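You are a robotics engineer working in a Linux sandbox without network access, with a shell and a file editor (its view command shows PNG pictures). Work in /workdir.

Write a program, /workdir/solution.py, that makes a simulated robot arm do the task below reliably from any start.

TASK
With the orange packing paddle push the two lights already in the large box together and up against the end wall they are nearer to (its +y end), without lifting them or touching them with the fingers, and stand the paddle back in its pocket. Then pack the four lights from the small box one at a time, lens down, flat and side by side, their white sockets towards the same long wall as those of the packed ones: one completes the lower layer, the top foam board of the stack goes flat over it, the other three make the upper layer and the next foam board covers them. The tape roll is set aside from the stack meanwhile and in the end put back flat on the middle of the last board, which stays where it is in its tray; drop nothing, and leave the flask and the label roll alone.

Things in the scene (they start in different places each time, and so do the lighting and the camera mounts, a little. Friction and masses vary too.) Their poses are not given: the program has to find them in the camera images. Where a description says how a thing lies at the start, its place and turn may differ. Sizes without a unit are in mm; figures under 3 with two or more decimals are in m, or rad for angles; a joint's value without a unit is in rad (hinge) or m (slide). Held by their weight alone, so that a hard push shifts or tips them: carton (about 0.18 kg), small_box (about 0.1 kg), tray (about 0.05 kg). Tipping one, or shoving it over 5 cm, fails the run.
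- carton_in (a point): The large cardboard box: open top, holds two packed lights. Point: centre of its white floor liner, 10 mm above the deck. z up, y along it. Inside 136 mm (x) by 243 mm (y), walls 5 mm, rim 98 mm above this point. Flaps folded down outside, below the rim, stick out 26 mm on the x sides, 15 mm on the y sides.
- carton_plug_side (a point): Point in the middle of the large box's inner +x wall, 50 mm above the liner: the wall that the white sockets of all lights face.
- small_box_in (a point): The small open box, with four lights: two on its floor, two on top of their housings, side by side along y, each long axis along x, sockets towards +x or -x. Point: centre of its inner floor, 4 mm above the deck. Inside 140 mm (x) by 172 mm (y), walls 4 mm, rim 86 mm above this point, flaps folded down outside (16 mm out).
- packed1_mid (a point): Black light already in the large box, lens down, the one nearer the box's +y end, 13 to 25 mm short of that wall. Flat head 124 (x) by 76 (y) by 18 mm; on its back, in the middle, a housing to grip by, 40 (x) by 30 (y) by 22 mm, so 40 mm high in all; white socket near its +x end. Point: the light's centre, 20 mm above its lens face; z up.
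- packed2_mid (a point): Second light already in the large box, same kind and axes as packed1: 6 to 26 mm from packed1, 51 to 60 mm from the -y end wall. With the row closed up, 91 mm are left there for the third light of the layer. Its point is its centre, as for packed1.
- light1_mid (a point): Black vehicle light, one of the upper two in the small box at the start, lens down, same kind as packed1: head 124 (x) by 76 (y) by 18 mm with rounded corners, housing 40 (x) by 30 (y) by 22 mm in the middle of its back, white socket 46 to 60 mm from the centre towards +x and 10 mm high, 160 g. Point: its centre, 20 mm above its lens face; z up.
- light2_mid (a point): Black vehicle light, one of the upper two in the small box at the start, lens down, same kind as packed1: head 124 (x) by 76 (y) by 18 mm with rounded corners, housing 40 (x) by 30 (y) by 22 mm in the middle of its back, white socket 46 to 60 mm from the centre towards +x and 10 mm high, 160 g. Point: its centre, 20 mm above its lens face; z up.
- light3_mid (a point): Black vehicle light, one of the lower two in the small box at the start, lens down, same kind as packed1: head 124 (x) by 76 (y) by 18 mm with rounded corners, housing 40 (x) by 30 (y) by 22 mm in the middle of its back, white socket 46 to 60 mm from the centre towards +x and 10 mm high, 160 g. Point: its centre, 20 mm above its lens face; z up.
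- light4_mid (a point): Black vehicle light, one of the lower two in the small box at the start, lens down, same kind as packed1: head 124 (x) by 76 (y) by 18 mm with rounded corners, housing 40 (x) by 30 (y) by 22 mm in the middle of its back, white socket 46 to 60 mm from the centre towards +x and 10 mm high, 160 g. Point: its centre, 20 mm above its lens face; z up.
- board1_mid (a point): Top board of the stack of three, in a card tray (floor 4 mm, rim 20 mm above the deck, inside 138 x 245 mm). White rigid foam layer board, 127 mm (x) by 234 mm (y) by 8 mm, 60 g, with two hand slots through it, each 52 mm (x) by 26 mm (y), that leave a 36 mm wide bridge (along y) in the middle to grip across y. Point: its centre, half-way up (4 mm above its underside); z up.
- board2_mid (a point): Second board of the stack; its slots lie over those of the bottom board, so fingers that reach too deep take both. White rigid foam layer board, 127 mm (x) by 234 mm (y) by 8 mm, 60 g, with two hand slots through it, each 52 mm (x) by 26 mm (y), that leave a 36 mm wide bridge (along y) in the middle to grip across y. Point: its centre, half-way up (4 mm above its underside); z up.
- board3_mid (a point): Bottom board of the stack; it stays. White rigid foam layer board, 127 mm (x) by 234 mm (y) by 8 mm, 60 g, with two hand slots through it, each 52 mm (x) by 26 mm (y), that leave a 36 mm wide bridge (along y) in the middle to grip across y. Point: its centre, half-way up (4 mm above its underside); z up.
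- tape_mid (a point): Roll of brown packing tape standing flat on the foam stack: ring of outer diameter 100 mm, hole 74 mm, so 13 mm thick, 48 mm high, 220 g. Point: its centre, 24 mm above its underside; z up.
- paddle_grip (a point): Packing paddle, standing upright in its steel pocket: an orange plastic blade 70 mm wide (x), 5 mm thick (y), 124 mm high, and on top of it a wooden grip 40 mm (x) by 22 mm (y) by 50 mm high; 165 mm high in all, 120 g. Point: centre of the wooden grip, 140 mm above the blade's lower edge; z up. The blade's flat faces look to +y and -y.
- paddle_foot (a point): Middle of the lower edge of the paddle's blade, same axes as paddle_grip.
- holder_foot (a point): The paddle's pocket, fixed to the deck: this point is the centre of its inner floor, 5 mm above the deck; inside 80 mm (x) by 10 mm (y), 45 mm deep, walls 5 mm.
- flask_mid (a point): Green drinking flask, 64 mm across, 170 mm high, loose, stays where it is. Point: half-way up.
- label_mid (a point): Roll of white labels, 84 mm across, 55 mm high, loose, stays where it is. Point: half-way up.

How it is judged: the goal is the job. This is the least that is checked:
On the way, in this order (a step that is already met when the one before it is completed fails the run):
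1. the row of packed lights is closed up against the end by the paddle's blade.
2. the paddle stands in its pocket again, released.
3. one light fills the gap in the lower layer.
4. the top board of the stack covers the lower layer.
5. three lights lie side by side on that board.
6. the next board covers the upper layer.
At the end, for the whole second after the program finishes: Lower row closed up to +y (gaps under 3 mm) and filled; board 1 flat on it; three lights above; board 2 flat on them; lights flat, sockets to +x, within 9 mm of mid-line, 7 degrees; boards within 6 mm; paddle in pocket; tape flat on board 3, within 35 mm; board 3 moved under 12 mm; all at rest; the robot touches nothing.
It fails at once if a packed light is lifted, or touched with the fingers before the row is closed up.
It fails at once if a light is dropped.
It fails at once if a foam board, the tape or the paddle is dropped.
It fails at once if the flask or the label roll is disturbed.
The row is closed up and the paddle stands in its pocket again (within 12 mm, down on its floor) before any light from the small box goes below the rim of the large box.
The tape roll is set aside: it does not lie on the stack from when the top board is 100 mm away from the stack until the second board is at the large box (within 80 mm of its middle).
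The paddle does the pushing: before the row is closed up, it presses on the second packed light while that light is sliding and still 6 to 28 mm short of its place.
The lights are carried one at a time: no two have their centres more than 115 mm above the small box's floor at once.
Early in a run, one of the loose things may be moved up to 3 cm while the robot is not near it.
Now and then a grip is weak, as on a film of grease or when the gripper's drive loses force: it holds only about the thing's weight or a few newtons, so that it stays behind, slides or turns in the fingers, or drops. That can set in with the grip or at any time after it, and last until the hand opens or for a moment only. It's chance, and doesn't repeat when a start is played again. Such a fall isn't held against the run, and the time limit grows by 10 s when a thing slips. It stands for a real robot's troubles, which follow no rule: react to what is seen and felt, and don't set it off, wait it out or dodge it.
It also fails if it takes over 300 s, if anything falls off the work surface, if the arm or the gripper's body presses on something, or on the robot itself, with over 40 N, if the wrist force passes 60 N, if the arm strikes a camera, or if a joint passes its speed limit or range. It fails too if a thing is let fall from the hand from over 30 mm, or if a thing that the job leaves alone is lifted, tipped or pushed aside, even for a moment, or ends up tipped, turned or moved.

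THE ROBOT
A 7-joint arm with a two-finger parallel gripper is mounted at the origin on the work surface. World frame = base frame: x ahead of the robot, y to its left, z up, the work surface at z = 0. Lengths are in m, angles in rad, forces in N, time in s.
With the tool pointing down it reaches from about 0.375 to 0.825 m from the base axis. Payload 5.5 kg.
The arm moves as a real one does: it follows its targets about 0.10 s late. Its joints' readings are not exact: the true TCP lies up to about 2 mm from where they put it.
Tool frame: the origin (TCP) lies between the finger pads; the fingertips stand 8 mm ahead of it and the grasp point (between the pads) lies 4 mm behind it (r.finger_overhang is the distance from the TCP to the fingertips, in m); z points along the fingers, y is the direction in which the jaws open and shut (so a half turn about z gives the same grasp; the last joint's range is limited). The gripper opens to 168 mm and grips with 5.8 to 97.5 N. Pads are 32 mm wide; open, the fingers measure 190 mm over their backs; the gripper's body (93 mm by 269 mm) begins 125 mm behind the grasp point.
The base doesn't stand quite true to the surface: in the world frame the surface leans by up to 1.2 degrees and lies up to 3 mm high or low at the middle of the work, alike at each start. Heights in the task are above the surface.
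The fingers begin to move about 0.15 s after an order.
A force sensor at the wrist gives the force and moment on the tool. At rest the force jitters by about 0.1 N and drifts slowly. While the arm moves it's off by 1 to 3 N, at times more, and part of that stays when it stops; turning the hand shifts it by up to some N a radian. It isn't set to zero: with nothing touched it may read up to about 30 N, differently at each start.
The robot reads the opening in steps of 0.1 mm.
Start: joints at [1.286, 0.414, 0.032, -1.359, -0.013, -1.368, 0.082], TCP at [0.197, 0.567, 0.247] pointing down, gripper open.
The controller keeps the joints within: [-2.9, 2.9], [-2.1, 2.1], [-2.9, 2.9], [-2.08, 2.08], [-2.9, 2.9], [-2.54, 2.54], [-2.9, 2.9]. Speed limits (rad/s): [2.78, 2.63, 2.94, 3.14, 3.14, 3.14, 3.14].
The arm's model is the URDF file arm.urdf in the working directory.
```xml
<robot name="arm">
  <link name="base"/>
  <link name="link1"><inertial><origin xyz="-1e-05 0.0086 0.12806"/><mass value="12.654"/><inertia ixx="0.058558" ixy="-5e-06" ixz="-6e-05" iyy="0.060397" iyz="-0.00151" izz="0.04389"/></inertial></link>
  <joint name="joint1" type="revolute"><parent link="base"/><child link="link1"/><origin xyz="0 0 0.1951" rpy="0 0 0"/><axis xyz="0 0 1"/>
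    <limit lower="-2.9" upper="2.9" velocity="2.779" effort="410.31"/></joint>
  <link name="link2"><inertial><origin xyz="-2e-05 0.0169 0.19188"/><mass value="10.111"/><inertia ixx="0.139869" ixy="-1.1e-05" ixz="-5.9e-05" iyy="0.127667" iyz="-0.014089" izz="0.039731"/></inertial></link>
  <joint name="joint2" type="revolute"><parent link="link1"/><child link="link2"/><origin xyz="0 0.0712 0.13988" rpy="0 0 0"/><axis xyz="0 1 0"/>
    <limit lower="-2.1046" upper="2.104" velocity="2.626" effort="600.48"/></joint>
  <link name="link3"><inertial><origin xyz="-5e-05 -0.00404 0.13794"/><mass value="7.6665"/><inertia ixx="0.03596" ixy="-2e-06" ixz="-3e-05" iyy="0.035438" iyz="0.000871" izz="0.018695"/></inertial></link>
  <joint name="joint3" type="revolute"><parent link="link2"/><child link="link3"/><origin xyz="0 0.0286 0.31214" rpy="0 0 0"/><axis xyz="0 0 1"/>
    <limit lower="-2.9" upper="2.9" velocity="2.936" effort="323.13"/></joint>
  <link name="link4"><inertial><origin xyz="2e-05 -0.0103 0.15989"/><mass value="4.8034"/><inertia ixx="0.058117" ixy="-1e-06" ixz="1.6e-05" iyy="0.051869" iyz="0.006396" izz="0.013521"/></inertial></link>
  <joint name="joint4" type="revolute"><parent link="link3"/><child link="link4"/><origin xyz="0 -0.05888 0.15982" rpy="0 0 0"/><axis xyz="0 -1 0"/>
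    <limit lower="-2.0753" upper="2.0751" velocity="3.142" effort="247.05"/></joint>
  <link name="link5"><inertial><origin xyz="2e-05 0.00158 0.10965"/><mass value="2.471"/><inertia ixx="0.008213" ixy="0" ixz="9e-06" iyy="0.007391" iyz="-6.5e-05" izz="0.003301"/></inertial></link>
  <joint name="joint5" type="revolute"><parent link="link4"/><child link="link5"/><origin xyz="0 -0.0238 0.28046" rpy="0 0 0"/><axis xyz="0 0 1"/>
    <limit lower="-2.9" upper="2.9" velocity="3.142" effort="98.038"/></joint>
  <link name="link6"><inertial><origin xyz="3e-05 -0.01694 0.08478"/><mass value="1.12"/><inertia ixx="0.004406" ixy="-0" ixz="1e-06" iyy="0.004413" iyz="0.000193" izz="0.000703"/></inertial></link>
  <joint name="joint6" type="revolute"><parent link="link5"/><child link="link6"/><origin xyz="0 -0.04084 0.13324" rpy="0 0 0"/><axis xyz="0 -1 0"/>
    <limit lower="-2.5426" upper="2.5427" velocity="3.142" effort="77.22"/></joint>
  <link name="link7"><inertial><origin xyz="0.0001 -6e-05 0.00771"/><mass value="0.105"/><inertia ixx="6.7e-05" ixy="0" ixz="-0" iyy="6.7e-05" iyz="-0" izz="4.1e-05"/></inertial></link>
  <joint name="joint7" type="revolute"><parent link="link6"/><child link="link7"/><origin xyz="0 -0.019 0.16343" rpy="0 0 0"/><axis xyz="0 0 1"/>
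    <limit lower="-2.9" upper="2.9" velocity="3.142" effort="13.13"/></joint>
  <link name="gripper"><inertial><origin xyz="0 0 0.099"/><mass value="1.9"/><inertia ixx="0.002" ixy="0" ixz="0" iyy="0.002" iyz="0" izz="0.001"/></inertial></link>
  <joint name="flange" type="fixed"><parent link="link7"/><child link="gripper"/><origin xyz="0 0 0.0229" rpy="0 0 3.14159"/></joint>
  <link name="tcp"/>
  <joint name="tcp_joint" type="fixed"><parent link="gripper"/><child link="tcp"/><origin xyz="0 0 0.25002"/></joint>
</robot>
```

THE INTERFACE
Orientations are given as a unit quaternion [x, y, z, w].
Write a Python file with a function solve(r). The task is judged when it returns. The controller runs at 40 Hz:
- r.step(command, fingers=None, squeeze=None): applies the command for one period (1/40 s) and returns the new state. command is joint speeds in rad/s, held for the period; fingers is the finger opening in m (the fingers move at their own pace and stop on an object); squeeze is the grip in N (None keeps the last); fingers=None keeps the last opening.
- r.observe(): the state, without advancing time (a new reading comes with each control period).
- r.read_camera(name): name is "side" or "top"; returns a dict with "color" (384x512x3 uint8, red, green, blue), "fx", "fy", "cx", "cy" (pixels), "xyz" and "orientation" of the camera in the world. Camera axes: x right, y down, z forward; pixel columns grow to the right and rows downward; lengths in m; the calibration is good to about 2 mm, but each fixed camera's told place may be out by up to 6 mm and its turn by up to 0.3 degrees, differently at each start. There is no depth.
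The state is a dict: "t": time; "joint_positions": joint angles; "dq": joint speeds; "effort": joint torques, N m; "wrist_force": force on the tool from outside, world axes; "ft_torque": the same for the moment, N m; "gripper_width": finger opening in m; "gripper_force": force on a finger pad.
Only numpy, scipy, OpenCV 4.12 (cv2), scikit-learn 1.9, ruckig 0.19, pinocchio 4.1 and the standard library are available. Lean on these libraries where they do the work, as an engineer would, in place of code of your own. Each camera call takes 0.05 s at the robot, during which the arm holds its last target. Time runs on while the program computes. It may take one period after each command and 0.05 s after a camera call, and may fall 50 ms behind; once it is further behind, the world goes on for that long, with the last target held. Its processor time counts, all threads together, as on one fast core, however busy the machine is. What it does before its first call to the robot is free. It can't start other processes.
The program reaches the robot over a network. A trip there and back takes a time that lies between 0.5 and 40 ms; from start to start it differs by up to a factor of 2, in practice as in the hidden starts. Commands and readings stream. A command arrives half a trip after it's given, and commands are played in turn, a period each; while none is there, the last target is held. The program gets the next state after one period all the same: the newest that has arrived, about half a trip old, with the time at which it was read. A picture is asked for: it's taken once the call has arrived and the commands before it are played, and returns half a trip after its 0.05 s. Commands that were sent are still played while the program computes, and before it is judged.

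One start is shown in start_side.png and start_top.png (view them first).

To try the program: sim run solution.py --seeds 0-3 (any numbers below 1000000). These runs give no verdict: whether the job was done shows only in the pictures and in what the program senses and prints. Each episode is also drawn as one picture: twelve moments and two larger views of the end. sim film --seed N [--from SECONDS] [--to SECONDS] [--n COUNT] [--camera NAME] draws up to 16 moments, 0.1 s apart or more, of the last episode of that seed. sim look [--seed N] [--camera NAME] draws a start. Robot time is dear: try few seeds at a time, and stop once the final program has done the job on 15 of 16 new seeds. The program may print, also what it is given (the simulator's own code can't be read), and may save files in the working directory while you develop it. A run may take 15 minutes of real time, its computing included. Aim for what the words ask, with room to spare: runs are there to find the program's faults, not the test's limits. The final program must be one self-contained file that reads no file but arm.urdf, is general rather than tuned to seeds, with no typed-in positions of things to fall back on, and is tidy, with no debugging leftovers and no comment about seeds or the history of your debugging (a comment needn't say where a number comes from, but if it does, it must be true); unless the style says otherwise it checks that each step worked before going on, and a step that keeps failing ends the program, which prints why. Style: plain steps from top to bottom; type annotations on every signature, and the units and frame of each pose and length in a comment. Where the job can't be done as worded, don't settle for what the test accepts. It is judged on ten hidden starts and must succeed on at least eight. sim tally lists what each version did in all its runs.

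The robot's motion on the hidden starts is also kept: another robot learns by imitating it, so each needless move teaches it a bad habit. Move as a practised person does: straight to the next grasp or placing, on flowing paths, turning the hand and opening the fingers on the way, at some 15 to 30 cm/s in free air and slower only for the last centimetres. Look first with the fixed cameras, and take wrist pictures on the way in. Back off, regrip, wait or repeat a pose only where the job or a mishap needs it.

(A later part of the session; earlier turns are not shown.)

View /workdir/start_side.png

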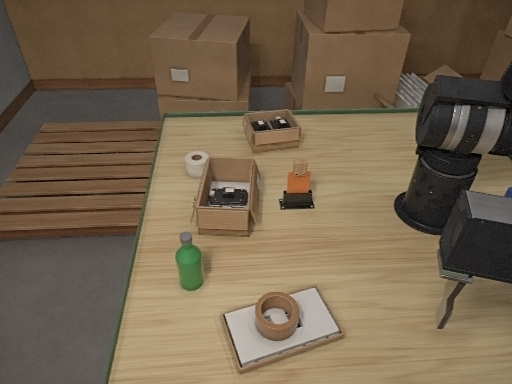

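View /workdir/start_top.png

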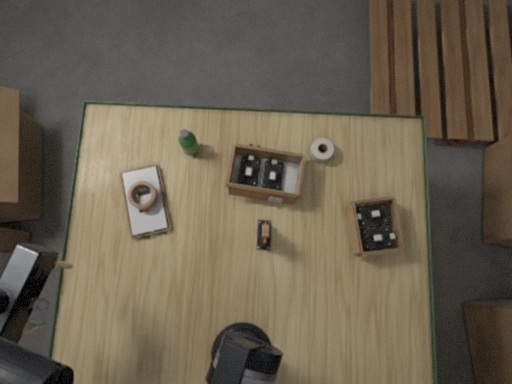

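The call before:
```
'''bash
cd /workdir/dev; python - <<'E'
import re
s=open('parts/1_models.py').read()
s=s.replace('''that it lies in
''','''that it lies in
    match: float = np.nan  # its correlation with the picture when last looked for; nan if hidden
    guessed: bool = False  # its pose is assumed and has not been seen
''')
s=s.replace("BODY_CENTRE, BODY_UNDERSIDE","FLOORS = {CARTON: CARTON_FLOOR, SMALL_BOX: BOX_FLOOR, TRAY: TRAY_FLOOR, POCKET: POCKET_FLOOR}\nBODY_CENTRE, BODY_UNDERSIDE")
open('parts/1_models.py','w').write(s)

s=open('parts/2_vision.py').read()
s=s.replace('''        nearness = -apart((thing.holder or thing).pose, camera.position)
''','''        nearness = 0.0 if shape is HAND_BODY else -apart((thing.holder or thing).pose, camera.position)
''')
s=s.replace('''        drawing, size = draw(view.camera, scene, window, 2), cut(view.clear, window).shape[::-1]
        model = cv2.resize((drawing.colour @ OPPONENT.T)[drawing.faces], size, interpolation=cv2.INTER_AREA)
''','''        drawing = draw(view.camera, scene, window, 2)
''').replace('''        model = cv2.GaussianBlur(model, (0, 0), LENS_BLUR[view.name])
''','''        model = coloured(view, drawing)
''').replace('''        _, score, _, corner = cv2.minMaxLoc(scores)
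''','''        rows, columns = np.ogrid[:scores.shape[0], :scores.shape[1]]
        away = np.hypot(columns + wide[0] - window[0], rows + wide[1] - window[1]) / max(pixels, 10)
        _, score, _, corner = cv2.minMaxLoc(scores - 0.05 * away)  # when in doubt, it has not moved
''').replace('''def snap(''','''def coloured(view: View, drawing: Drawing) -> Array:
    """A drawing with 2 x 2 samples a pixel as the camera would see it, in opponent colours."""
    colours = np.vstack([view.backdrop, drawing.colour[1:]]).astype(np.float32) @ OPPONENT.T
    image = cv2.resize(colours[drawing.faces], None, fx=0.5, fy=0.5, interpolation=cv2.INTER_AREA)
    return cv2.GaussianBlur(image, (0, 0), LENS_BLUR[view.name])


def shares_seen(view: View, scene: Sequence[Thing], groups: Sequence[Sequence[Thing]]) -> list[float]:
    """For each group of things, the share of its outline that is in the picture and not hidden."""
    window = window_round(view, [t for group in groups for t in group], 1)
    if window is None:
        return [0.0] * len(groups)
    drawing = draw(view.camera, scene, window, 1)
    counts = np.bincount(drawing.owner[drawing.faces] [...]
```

```text
s0.pk 0.98 [0.69 0.73 0.91 0.91 0.44 0.43] [0.74 0.72 0.74 0.89] [0.89, 0.88, 0.82, 0.83, 0.82, 0.87] [('top', [16.0, 3.3, 0.0, 0.0], 0.58, 0.57), ('side', [-1.1, -1.6, 0.0, -0.1], 0.25, 0.74)]
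     car[-0.3,0.4,-0.1] pac[-0.1,0.2,-0.3] sma[-0.1,0.3,0.7] lig[-0.5,0.1,0.3] lig[0.0,0.2,-0.4] tra[-0.7,-2.2,-0.4] boa[-0.2,-1.4,0.2] tap[0.1,-0.8,-3.9] poc[-0.5,1.0,0.1] pad[-1.8,2.0,-0.2] [('JUMP', 'pocket', array([-5. , 11.9,  0. ,  0. ]))] 0.77 0.79
s1.pk 0.87 [0.66 0.65 0.85 0.85 0.38 0.38] [0.71 0.71 0.85 0.72] [0.85, 0.92, 0.81, 0.81, 0.81, 0.83] [('top', [5.5, 4.3, 0.0, 0.6], 0.59, 0.82), ('side', [-0.9, -1.6, 0.0, -0.1], 0.21, 0.69)]
     car[-0.3,0.4,0.0] pac[0.3,1.3,0.0] sma[-0.8,0.7,0.3] lig[-0.4,-0.0,0.0] lig[-0.7,-0.1,1.4] tra[-0.0,-0.9,0.7] boa[0.1,0.1,0.1] tap[-0.0,1.4,0.3] poc[-0.5,0.7,0.7] pad[-0.3,1.7,-1.6] [] 0.74 0.83
s10.pk 0.92 [0.75 0.83 0.76 0.71 0.46 0.39] [0.71 0.68 0.88 0.74] [0.88, 0.89, 0.84, 0.82, 0.82, 0.81] [('top', [1.8, 2.2, 0.0, 0.2], 0.6, 0.83), ('side', [-0.1, 0.4, 0.0, -0.2], 0.27, 0.64)]
     car[0.5,-0.8,-0.0] pac[1.1,1.8,-1.1] sma[-0.7,1.5,0.1] lig[-0.8,-2.0,1.8] lig[0.1,-0.5,-0.8] tra[-0.4,-0.6,0.2] boa[-0.0,1.9,-0.1] tap[-0.4,2.2,-1.7] poc[-0.3,-0.9,0.6] pad[-1.6,-2.1,1.2] [] 0.82 0.82
s11.pk 0.83 [0.83 0.71 0.76 0.76 0.45 0.38] [0.73 0.7  0.74 0.87] [0.87, 0.86, 0.8, 0.85, 0.78, 0.77] [('top', [-7.3, 1.7, 0.0, 0.3], 0.58, 0.86), ('side', [-2.2, -5.8, 0.0, -1.4], 0.29, 0.75)]
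     car[-0.0,-0.2,-0.1] pac[0.4,-0.2,-0.1] sma[0.0,0.2,-0.3] lig[0.4,0.0,-0.0] lig[0.5,-0.1,-0.4] tra[0.3,-2.7,0.2] boa[-0.3,2.1,0.4] tap[1.1,-1.1,2.1] poc[-0.3,-1.6,-1.8] pad[-2.5,-0.8,1.6] [] 0.71 0.79
s12.pk 0.88 [0.72 0.68 0.71 0.74 0.41 0.37] [0.58 0.61 0.71 0.85] [0.85, 0.84, 0.86, 0.74, 0.72, 0.83] [('top', [13.6, 1.4, 0.0, 0.0], 0.6, 0.77), ('side', [-3.8, -3.4, 0.0, 0.1], 0.27, 0.64)]
     car[-0.3,0.5,0.3] pac[0.1,-0.7,1.2] sma[0.5,1.2,0.2] lig[0.1,0.5,0.0] lig[0.1,0.3,1.9] tra[-0.0,-5.0,0.1] boa[-0.5,0.8,0.0] tap[0.4,-0.6,-3.2] poc[-0.4,0.9,-0.1] pad[-1.2,-0.2,0.2] [] 0.75 0.85
s13.pk 0.94 [0.77 0.76 0.7  0.78 0.44 0.37] [0.68 0.68 0.85 0.66] [0.85, 0.9, 0.83, 0.83, 0.8, 0.83] [('top', [3.7, 6.0, 0.0, 0.2], 0.61, 0.84), ('side', [-5.5, -4.8, 0.0, -0.9], 0.27, 0.77)]
     car[-0.2,0.3,-0.4] pac[0.3,0.9,-0.9] sma[-0.8,0.1,-0.0] lig[-0.5,-1.0,-0.5] lig[-0.3,-0.8,0.1] tra[1.0,3.8,-0.1] boa[-0.3,0.7,-0.1] tap[-0.4,1.6,-2.6] poc[0.6,0.7,0.2] pad[0.5,2.7,-0.1] [] 0.69 0.81
s14.pk 1.13 [0.67 0.65 0.81 0.83 0.47 0.32] [0.56 0.65 0.8  0.66] [0.8, 0.87, 0.87, 0.74, 0.72, 0.81] [('top', [9.0, 3.1, 0.0, 0.4], 0.6, 0.8), ('side', [-0.9, -3.1, 0.0, 0.4], 0.22, 0.74)]
     car[-0.8,0.1,0.0] pac[-0.5,-0.3,-0.6] sma[-0.1,-0.6,-0.0] lig[0.9,0.1,-1.2] lig[0.4,-0.5,1.1] tra[0.9,-0.9,-0.4] boa[0.2,1.2,0.2] tap[0.6,-0.8,-0.6] poc[-0.3,-0.5,1.2] pad[0.3,-1.2,-1.7] [] 0.84 0.87
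s15.pk 0.88 [0.66 0.84 0.67 0.85 0.49 0.43] [0.71 0.63 0.8  0.67] [0.8, 0.85, 0.81, 0.82, 0.75, 0.81] [('top', [11.1, 2.1, 0.0, 0.2], 0.59, 0.78), ('side', [0.5, 1.4, 0.0, -0.9], 0.26, 0.69)]
     car[-0.5,0.1,0.2] pac[0.0,0.3,0.8] sma[-0.5,0.4,0.2] lig[0.5,-0.3,-0.3] lig[1.0,-0.1,0.0] tra[-1.0,-2.4,0.7] boa[-0.7,0.6,-0.1] tap[0.4,-1.2,-1.1] poc[-0.7,-0.4,-0.0] pad[0.8,-1.0,1.5] [] 0.69 0.8
s16.pk 1.17 [0.71 0.73 0.75 0.7  0.43 0.43] [0.58 0.6  0.71 0.87] [0.87, 0.71, 0.84, 0.81, 0.73, 0.81] [('top', [-1.9, -1.9, 0.0, 0.1], 0.59, 0.9), ('side', [-2.1, -5.9, 0.0, -1.5], 0.2, 0.66)]
     car[-0.0,-1.1,0.4] pac[-0.3,-1.2,1.0] sma[-0.4,1.4,0.3] lig[0.4,-0.2,0.8] lig[0.8,-0.1,-0.7] tra[-1.4,-3.7,0.5] boa[-0.1,0.9,-0.3] tap[1.2,-1.6,-1.5] poc[-1.4,1.8,-0.3] pad[-2.6,-2.4,1.0] [] 0.75 0.86
s17.pk 0.94 [0.76 0.89 0.8  0.9  0.44 0.42] [0.61 0.64 0.72 0.86] [0.86, 0.83, 0.85, 0.84, 0.76, 0.83] [('top', [2.5, -3.2, 0.0, -2.9], 0.61, 0.77)]
     car[0.2,-1.6,-0.4] pac[0.7,1.1,-2.2] sma[-0.1,0.1,-0.1] lig[0.1,-0.2,-0.4] lig[0.3,-0.5,-0.3] tra[-0.1,0.3,-1.5] boa[0.2,0.4,0.3] tap[1.7,0.3,-2.3] poc[-0.5,-0.1,-0.0] pad[-0.1,2.9,-2.7] [] 0.8 0.87
s18.pk 1.03 [0.71 0.73 0.88 0.81 0.46 0.29] [0.69 0.7  0.85 0.73] [0.85, 0.86, 0.86, 0.82, 0.83, 0.84] [('top', [1.4, 3.3, 0.0, 0.5], 0.61, 0.61), ('side', [1.3, 2.0, 0.0, -0.2], 0.26, 0.69)]
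     car[-0.7,0.1,-0.2] pac[0.3,1.3,-0.7] sma[0.7,0.4,-0.4] lig[-0.1,0.7,-0.0] lig[0.1,0.4,0.1] tra[-3.2,-3.1,-0.1] boa[0.3,0.8,0.1] tap[-0.1,-1.4,0.8] poc[0.3,-0.0,0.6] pad[-0.9,-1.6,3.7] [] 0.79 0.83
s19.pk 1.08 [0.72 0.73 0.86 0.91 0.43 0.37] [0.62 0.67 0.86 0.7 ] [0.86, 0.86, 0.81, 0.76, 0.78, 0.85] [('top', [12.6, 1.4, 0.0, 0.5], 0.61, 0.8), ('side', [1.0, -3.0, 0.0, -0.2], 0.28, 0.68)]
     car[-0.4,-0.4,0.0] pac[-0.2,-0.7,-0.4] sma[-0.7,0.2,-0.1] lig[0.5,0.8,0.6] lig[0.3,0.6,-0.9] tra[0.2,1.0,-1.1] boa[0.7,2.7,-0.1] tap[-0.7,0.4,-5.6] poc[0.4,0.3,-0.8] pad[1.2,2.0,0.1] [] 0.59 0.78
s2.pk 1.1 [0.7  0.7  0.73 0.78 0.43 0.3 ] [0.65 0.68 0.8  0.66] [0.8, 0.86, 0.81, 0.73, 0.75, 0.83] [('top', [2.0, -0.6, 0.0, -0.0], 0.6, 0.87), ('side', [-0.2, -0.2, 0.0, -0.5], 0.28, 0.69)]
     car[-0.7,-0.2,-0.2] pac[-0.1,0.6,-2.0] sma[-0.4,-1.2,-0.3] lig[-0.6,-3.1,-0.8] lig[-0.4,-3.2,-1.8] tra[-0.9,-0.8,-0.2] boa[0.0,0.9,-0.3] tap[1.3,1.1,-0.6] poc[-0.4,0.3,0.9] pad[0.2,-1.4,1.9] [] 0.77 0.81
s20.pk 0.97 [0.72 0.72 0.72 0.77 0.4  0.42] [0.74 0.73 0.87 0.74] [0.87, 0.89, 0.85, 0.79, 0.76, 0.85] [('top', [-1.2, -0.6, 0.0, 0.1], 0.6, 0.87), ('side', [0.3, -3.4, 0.0, -0.5], 0.24, 0.8)]
     car[-0.8,-0.3,-0.1] pac[0.2,0.0,-0.1] sma[0.1,0.9,0.1] lig[0.2,0.2,-0.2] lig[-0.2,-0.3,0.2] tra[-0.8,-2.9,-1.1] boa[0.6,1.5,0.0] tap[-0.9,-2.2,-0.3] poc[-0.9,-0.5,0.5] pad[-1.3,-2.4,2.1] [] 0.73 0.78
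s21.pk 1.01 [0.76 0.68 0.79 0.67 0.43 0.36] [0.64 0.55 0.77 0.6 ] [0.77, 0.84, 0.86, 0.83, 0.71, 0.81] [('top', [10.5, -0.9, 0.0, -0.3], 0.59, 0.57), ('side', [-0.9, -0.7, 0.0, 0.0], 0.26, 0.66)]
     car[-1.0,1.4,-0.3] pac[-0.7,1.8,-0.4] sma[-0.5,-0.4,0.2] lig[0.1,-0.6,-0.4] lig[0.8,-0.0,0.3] tra[-0.9,1.0,0.4] boa[-0.3,2.5,0.1] tap[1.5,0.0,2.5] poc[-0.5,-0.6,0.5] pad[-0.6,-2.3,-2.4] [] 0.79 0.87
s22.pk 1.14 [0.65 0.59 0.81 0.83 0.41 0.29] [0.63 0.61 0.79 0.63] [0.79, 0.86, 0.84, 0.79, 0.74, 0.76] [('top', [2.7, -0.5, 0.0, -0.1], 0.59, 0.91), ('side', [-4.5, -7.5, 0.0, 0.1], 0.31, 0.72)]
     car[-0.8,-0.3,0.5] pac[-0.6,0.3,-0.1] sma[0.1,0.3,0.5] lig[0.1,0.1,1.8] lig[0.5,-0.7,-1.0] tra[1.7,0.8,0.9] boa[0.3,1.4,0.1] tap[1.2,-0.2,-1.1] poc[-0.0,-0.3,0.2] pad[-0.4,0.7,-3.0] [] 0.82 0.84
s23.pk 0.97 [0.66 0.67 0.8  0.78 0.42 0.4 ] [0.63 0.67 0.82 0.7 ] [0.82, 0.86, 0.84, 0.86, 0.72, 0.85] [('top', [1.4, 2.1, 0.0, -0.3], 0.58, 0.84), ('side', [-6.0, -6.6, 0.0, 0.3], 0.25, 0.64)]
     car[-1.1,0.4,0.1] pac[-0.2,1.3,-1.3] sma[0.5,0.6,-0.1] lig[0.8,0.2,0.6] lig[-0.3,-0.1,-0.3] tra[0.5,-1.2,-0.5] boa[0.8,1.8,-0.4] tap[0.8,-1.9,-3.1] poc[0.6,0.0,0.0] pad[0.3,2.9,-5.8] [] 0.84 0.87
s3.pk 0.95 [0.7  0.78 0.74 0.64 0.4  0.42] [0.67 0.69 0.68 0.86] [0.86, 0.9, 0.82, 0.81, 0.78, 0.8] [('top', [6.3, 4.2, 0.0, 0.3], 0.58, 0.86), ('side', [5.8, 5.0, 0.0, -0.4], 0.25, 0.75)]
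     car[-1.1,-0.6,-0.2] pac[0.7,1.3,-2.1] sma[-0.4,1.6,0.7] lig[-0.4,-0.1,0.2] lig[-0.0,-0.2,2.2] tra[2.0,-3.0,0.2] boa[-0.4,-0.2,-0.3] tap[1.4,1.3,1.9] poc[-0.7,-0.8,0.5] pad[-1.5,3.1,-0.4] [] 0.69 0.82
s4.pk 1.02 [0.71 0.69 0.77 0.8  0.44 0.35] [0.72 0.77 0.84 0.74] [0.84, 0.88, 0.87, 0.82, 0.81, 0.84] [('top', [-0.9, 1.1, 0.0, 0.4], 0.58, 0.68), ('side', [-1.6, -2.9, 0.0, -0.3], 0.25, 0.66)]
     car[-0.5,0.4,-0.3] pac[0.6,0.5,-1.1] sma[0.1,0.7,-0.0] lig[-0.1,-0.1,-0.2] lig[-0.3,-0.8,0.3] tra[-2.7,-1.4,-0.7] boa[0.1,1.4,0.2] tap[-0.1,0.1,-6.2] poc[-0.6,0.5,0.1] pad[-1.8,-2.7,-3.8] [] 0.83 0.85
s5.pk 1.01 [0.76 0.8  0.74 0.66 0.39 0.39] [0.58 0.55 0.7  0.88] [0.88, 0.78, 0.86, 0.85, 0.74, 0.84] [('top', [0.8, 1.1, 0.0, 0.3], 0.59, 0.91), ('side', [-2.4, -3.4, 0.0, -0.1], 0.27, 0.76)]
     car[-0.0,-0.2,-0.1] pac[-0.2,0.4,-1.0] sma[-0.9,0.5,-0.5] lig[0.2,-0.2,0.1] lig[0.6,0.1,-0.3] tra[0.4,0.4,-0.7] boa[0.6,1.8,0.2] tap[-0.1,-0.3,-8.3] poc[-0.9,0.5,0.0] pad[-1.0,1.0,-3.6] [] 0.8 0.88
s6.pk 1.02 [0.66 0.83 0.77 0.64 0.46 0.24] [0.66 0.63 0.8  0.66] [0.8, 0.83, 0.81, 0.75, 0.75, 0.82] [('top', [-2.4, -1.1, 0.0, 0.4], 0.57, 0.85), ('side', [-3.0, -3.4, 0.0, 0.2], 0.27, 0.72)]
     car[-0.4,0.8,0.1] pac[0.2,0.4,-1.2] sma[-0.3,0.4,0.4] lig[-0.2,-2.0,1.2] lig[-0.0,-1.5,-1.0] tra[-0.9,-0.2,-0.3] boa[0.5,0.4,-0.1] tap[0.8,0.9,-2.2] poc[0.2,0.7,0.4] pad[0.1,0.7,-5.5] [] 0.75 0.79
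s7.pk 0.97 [0.8  0.9  0.75 0.87 0.47 0.35] [0.68 0.69 0.72 0.84] [0.84, 0.85, 0.86, 0.85, 0.83, 0.79] [('top', [-4.2, 0.1, 0.0, 0.8], 0.6, 0.74), ('side', [0.7, 1.2, 0.0, -0.7], 0.25, 0.64)]
     car[-0.1,-0.6,-0.0] pac[1.0,-0.3,-0.7] sma[-0.8,1.8,-0.5] lig[0.4,1.9,0.1] lig[0.1,1.3,-0.5] tra[0.8,0.9,-0.8] boa[-0.8,0.3,-0.6] tap[-1.2,-2.2,-2.5] poc[0.1,-1.1,0.6] pad[-0.6,-1.2,-0.5] [] 0.73 0.83
s8.pk 0.89 [0.68 0.77 0.7  0.78 0.4  0.47] [0.69 0.65 0.73 0.89] [0.89, 0.88, 0.88, 0.85, 0.76, 0.84] [('top', [7.3, 4.2, 0.0, 0.5], 0.58, 0.87), ('side', [3.9, 3.4, 0.0, -0.1], 0.23, 0.76)]
     car[-0.0,1.1,-0.3] pac[-0.1,0.6,1.1] sma[-0.6,0.3,0.0] lig[0.3,0.3,-0.8] lig[0.5,0.3,0.9] tra[-0.4,0.6,-0.2] boa[0.2,3.2,-0.0] tap[-0.2,-1.2,-1.1] poc[-0.7,0.2,0.0] pad[-0.5,1.0,-2.0] [] 0.8 0.89
s9.pk 0.87 [0.9  0.67 0.68 0.89 0.4  0.47] [0.72 0.67 0.71 0.86] [0.86, 0.87, 0.83, 0.82, 0.72, 0.81] [('top', [1.9, 0.5, 0.0, 0.1], 0.6, 0.86), ('side', [-6.3, -8.2, 0.0, -0.4], 0.25, 0.8)]
     car[-0.8,-0.5,-0.5] pac[-0.1,-0.0,-0.5] sma[0.1,0.2,-0.0] lig[0.1,0.4,0.1] lig[-0.1,-0.4,0.1] tra[2.3,0.6,1.1] boa[-0.1,0.2,-0.0] tap[-0.6,-1.4,-1.0] poc[-0.4,0.2,0.9] pad[-1.1,-0.2,2.2] [('JUMP', 'pocket', array([4.4, 7.4, 0. , 0. ]))] 0.69 0.74
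```

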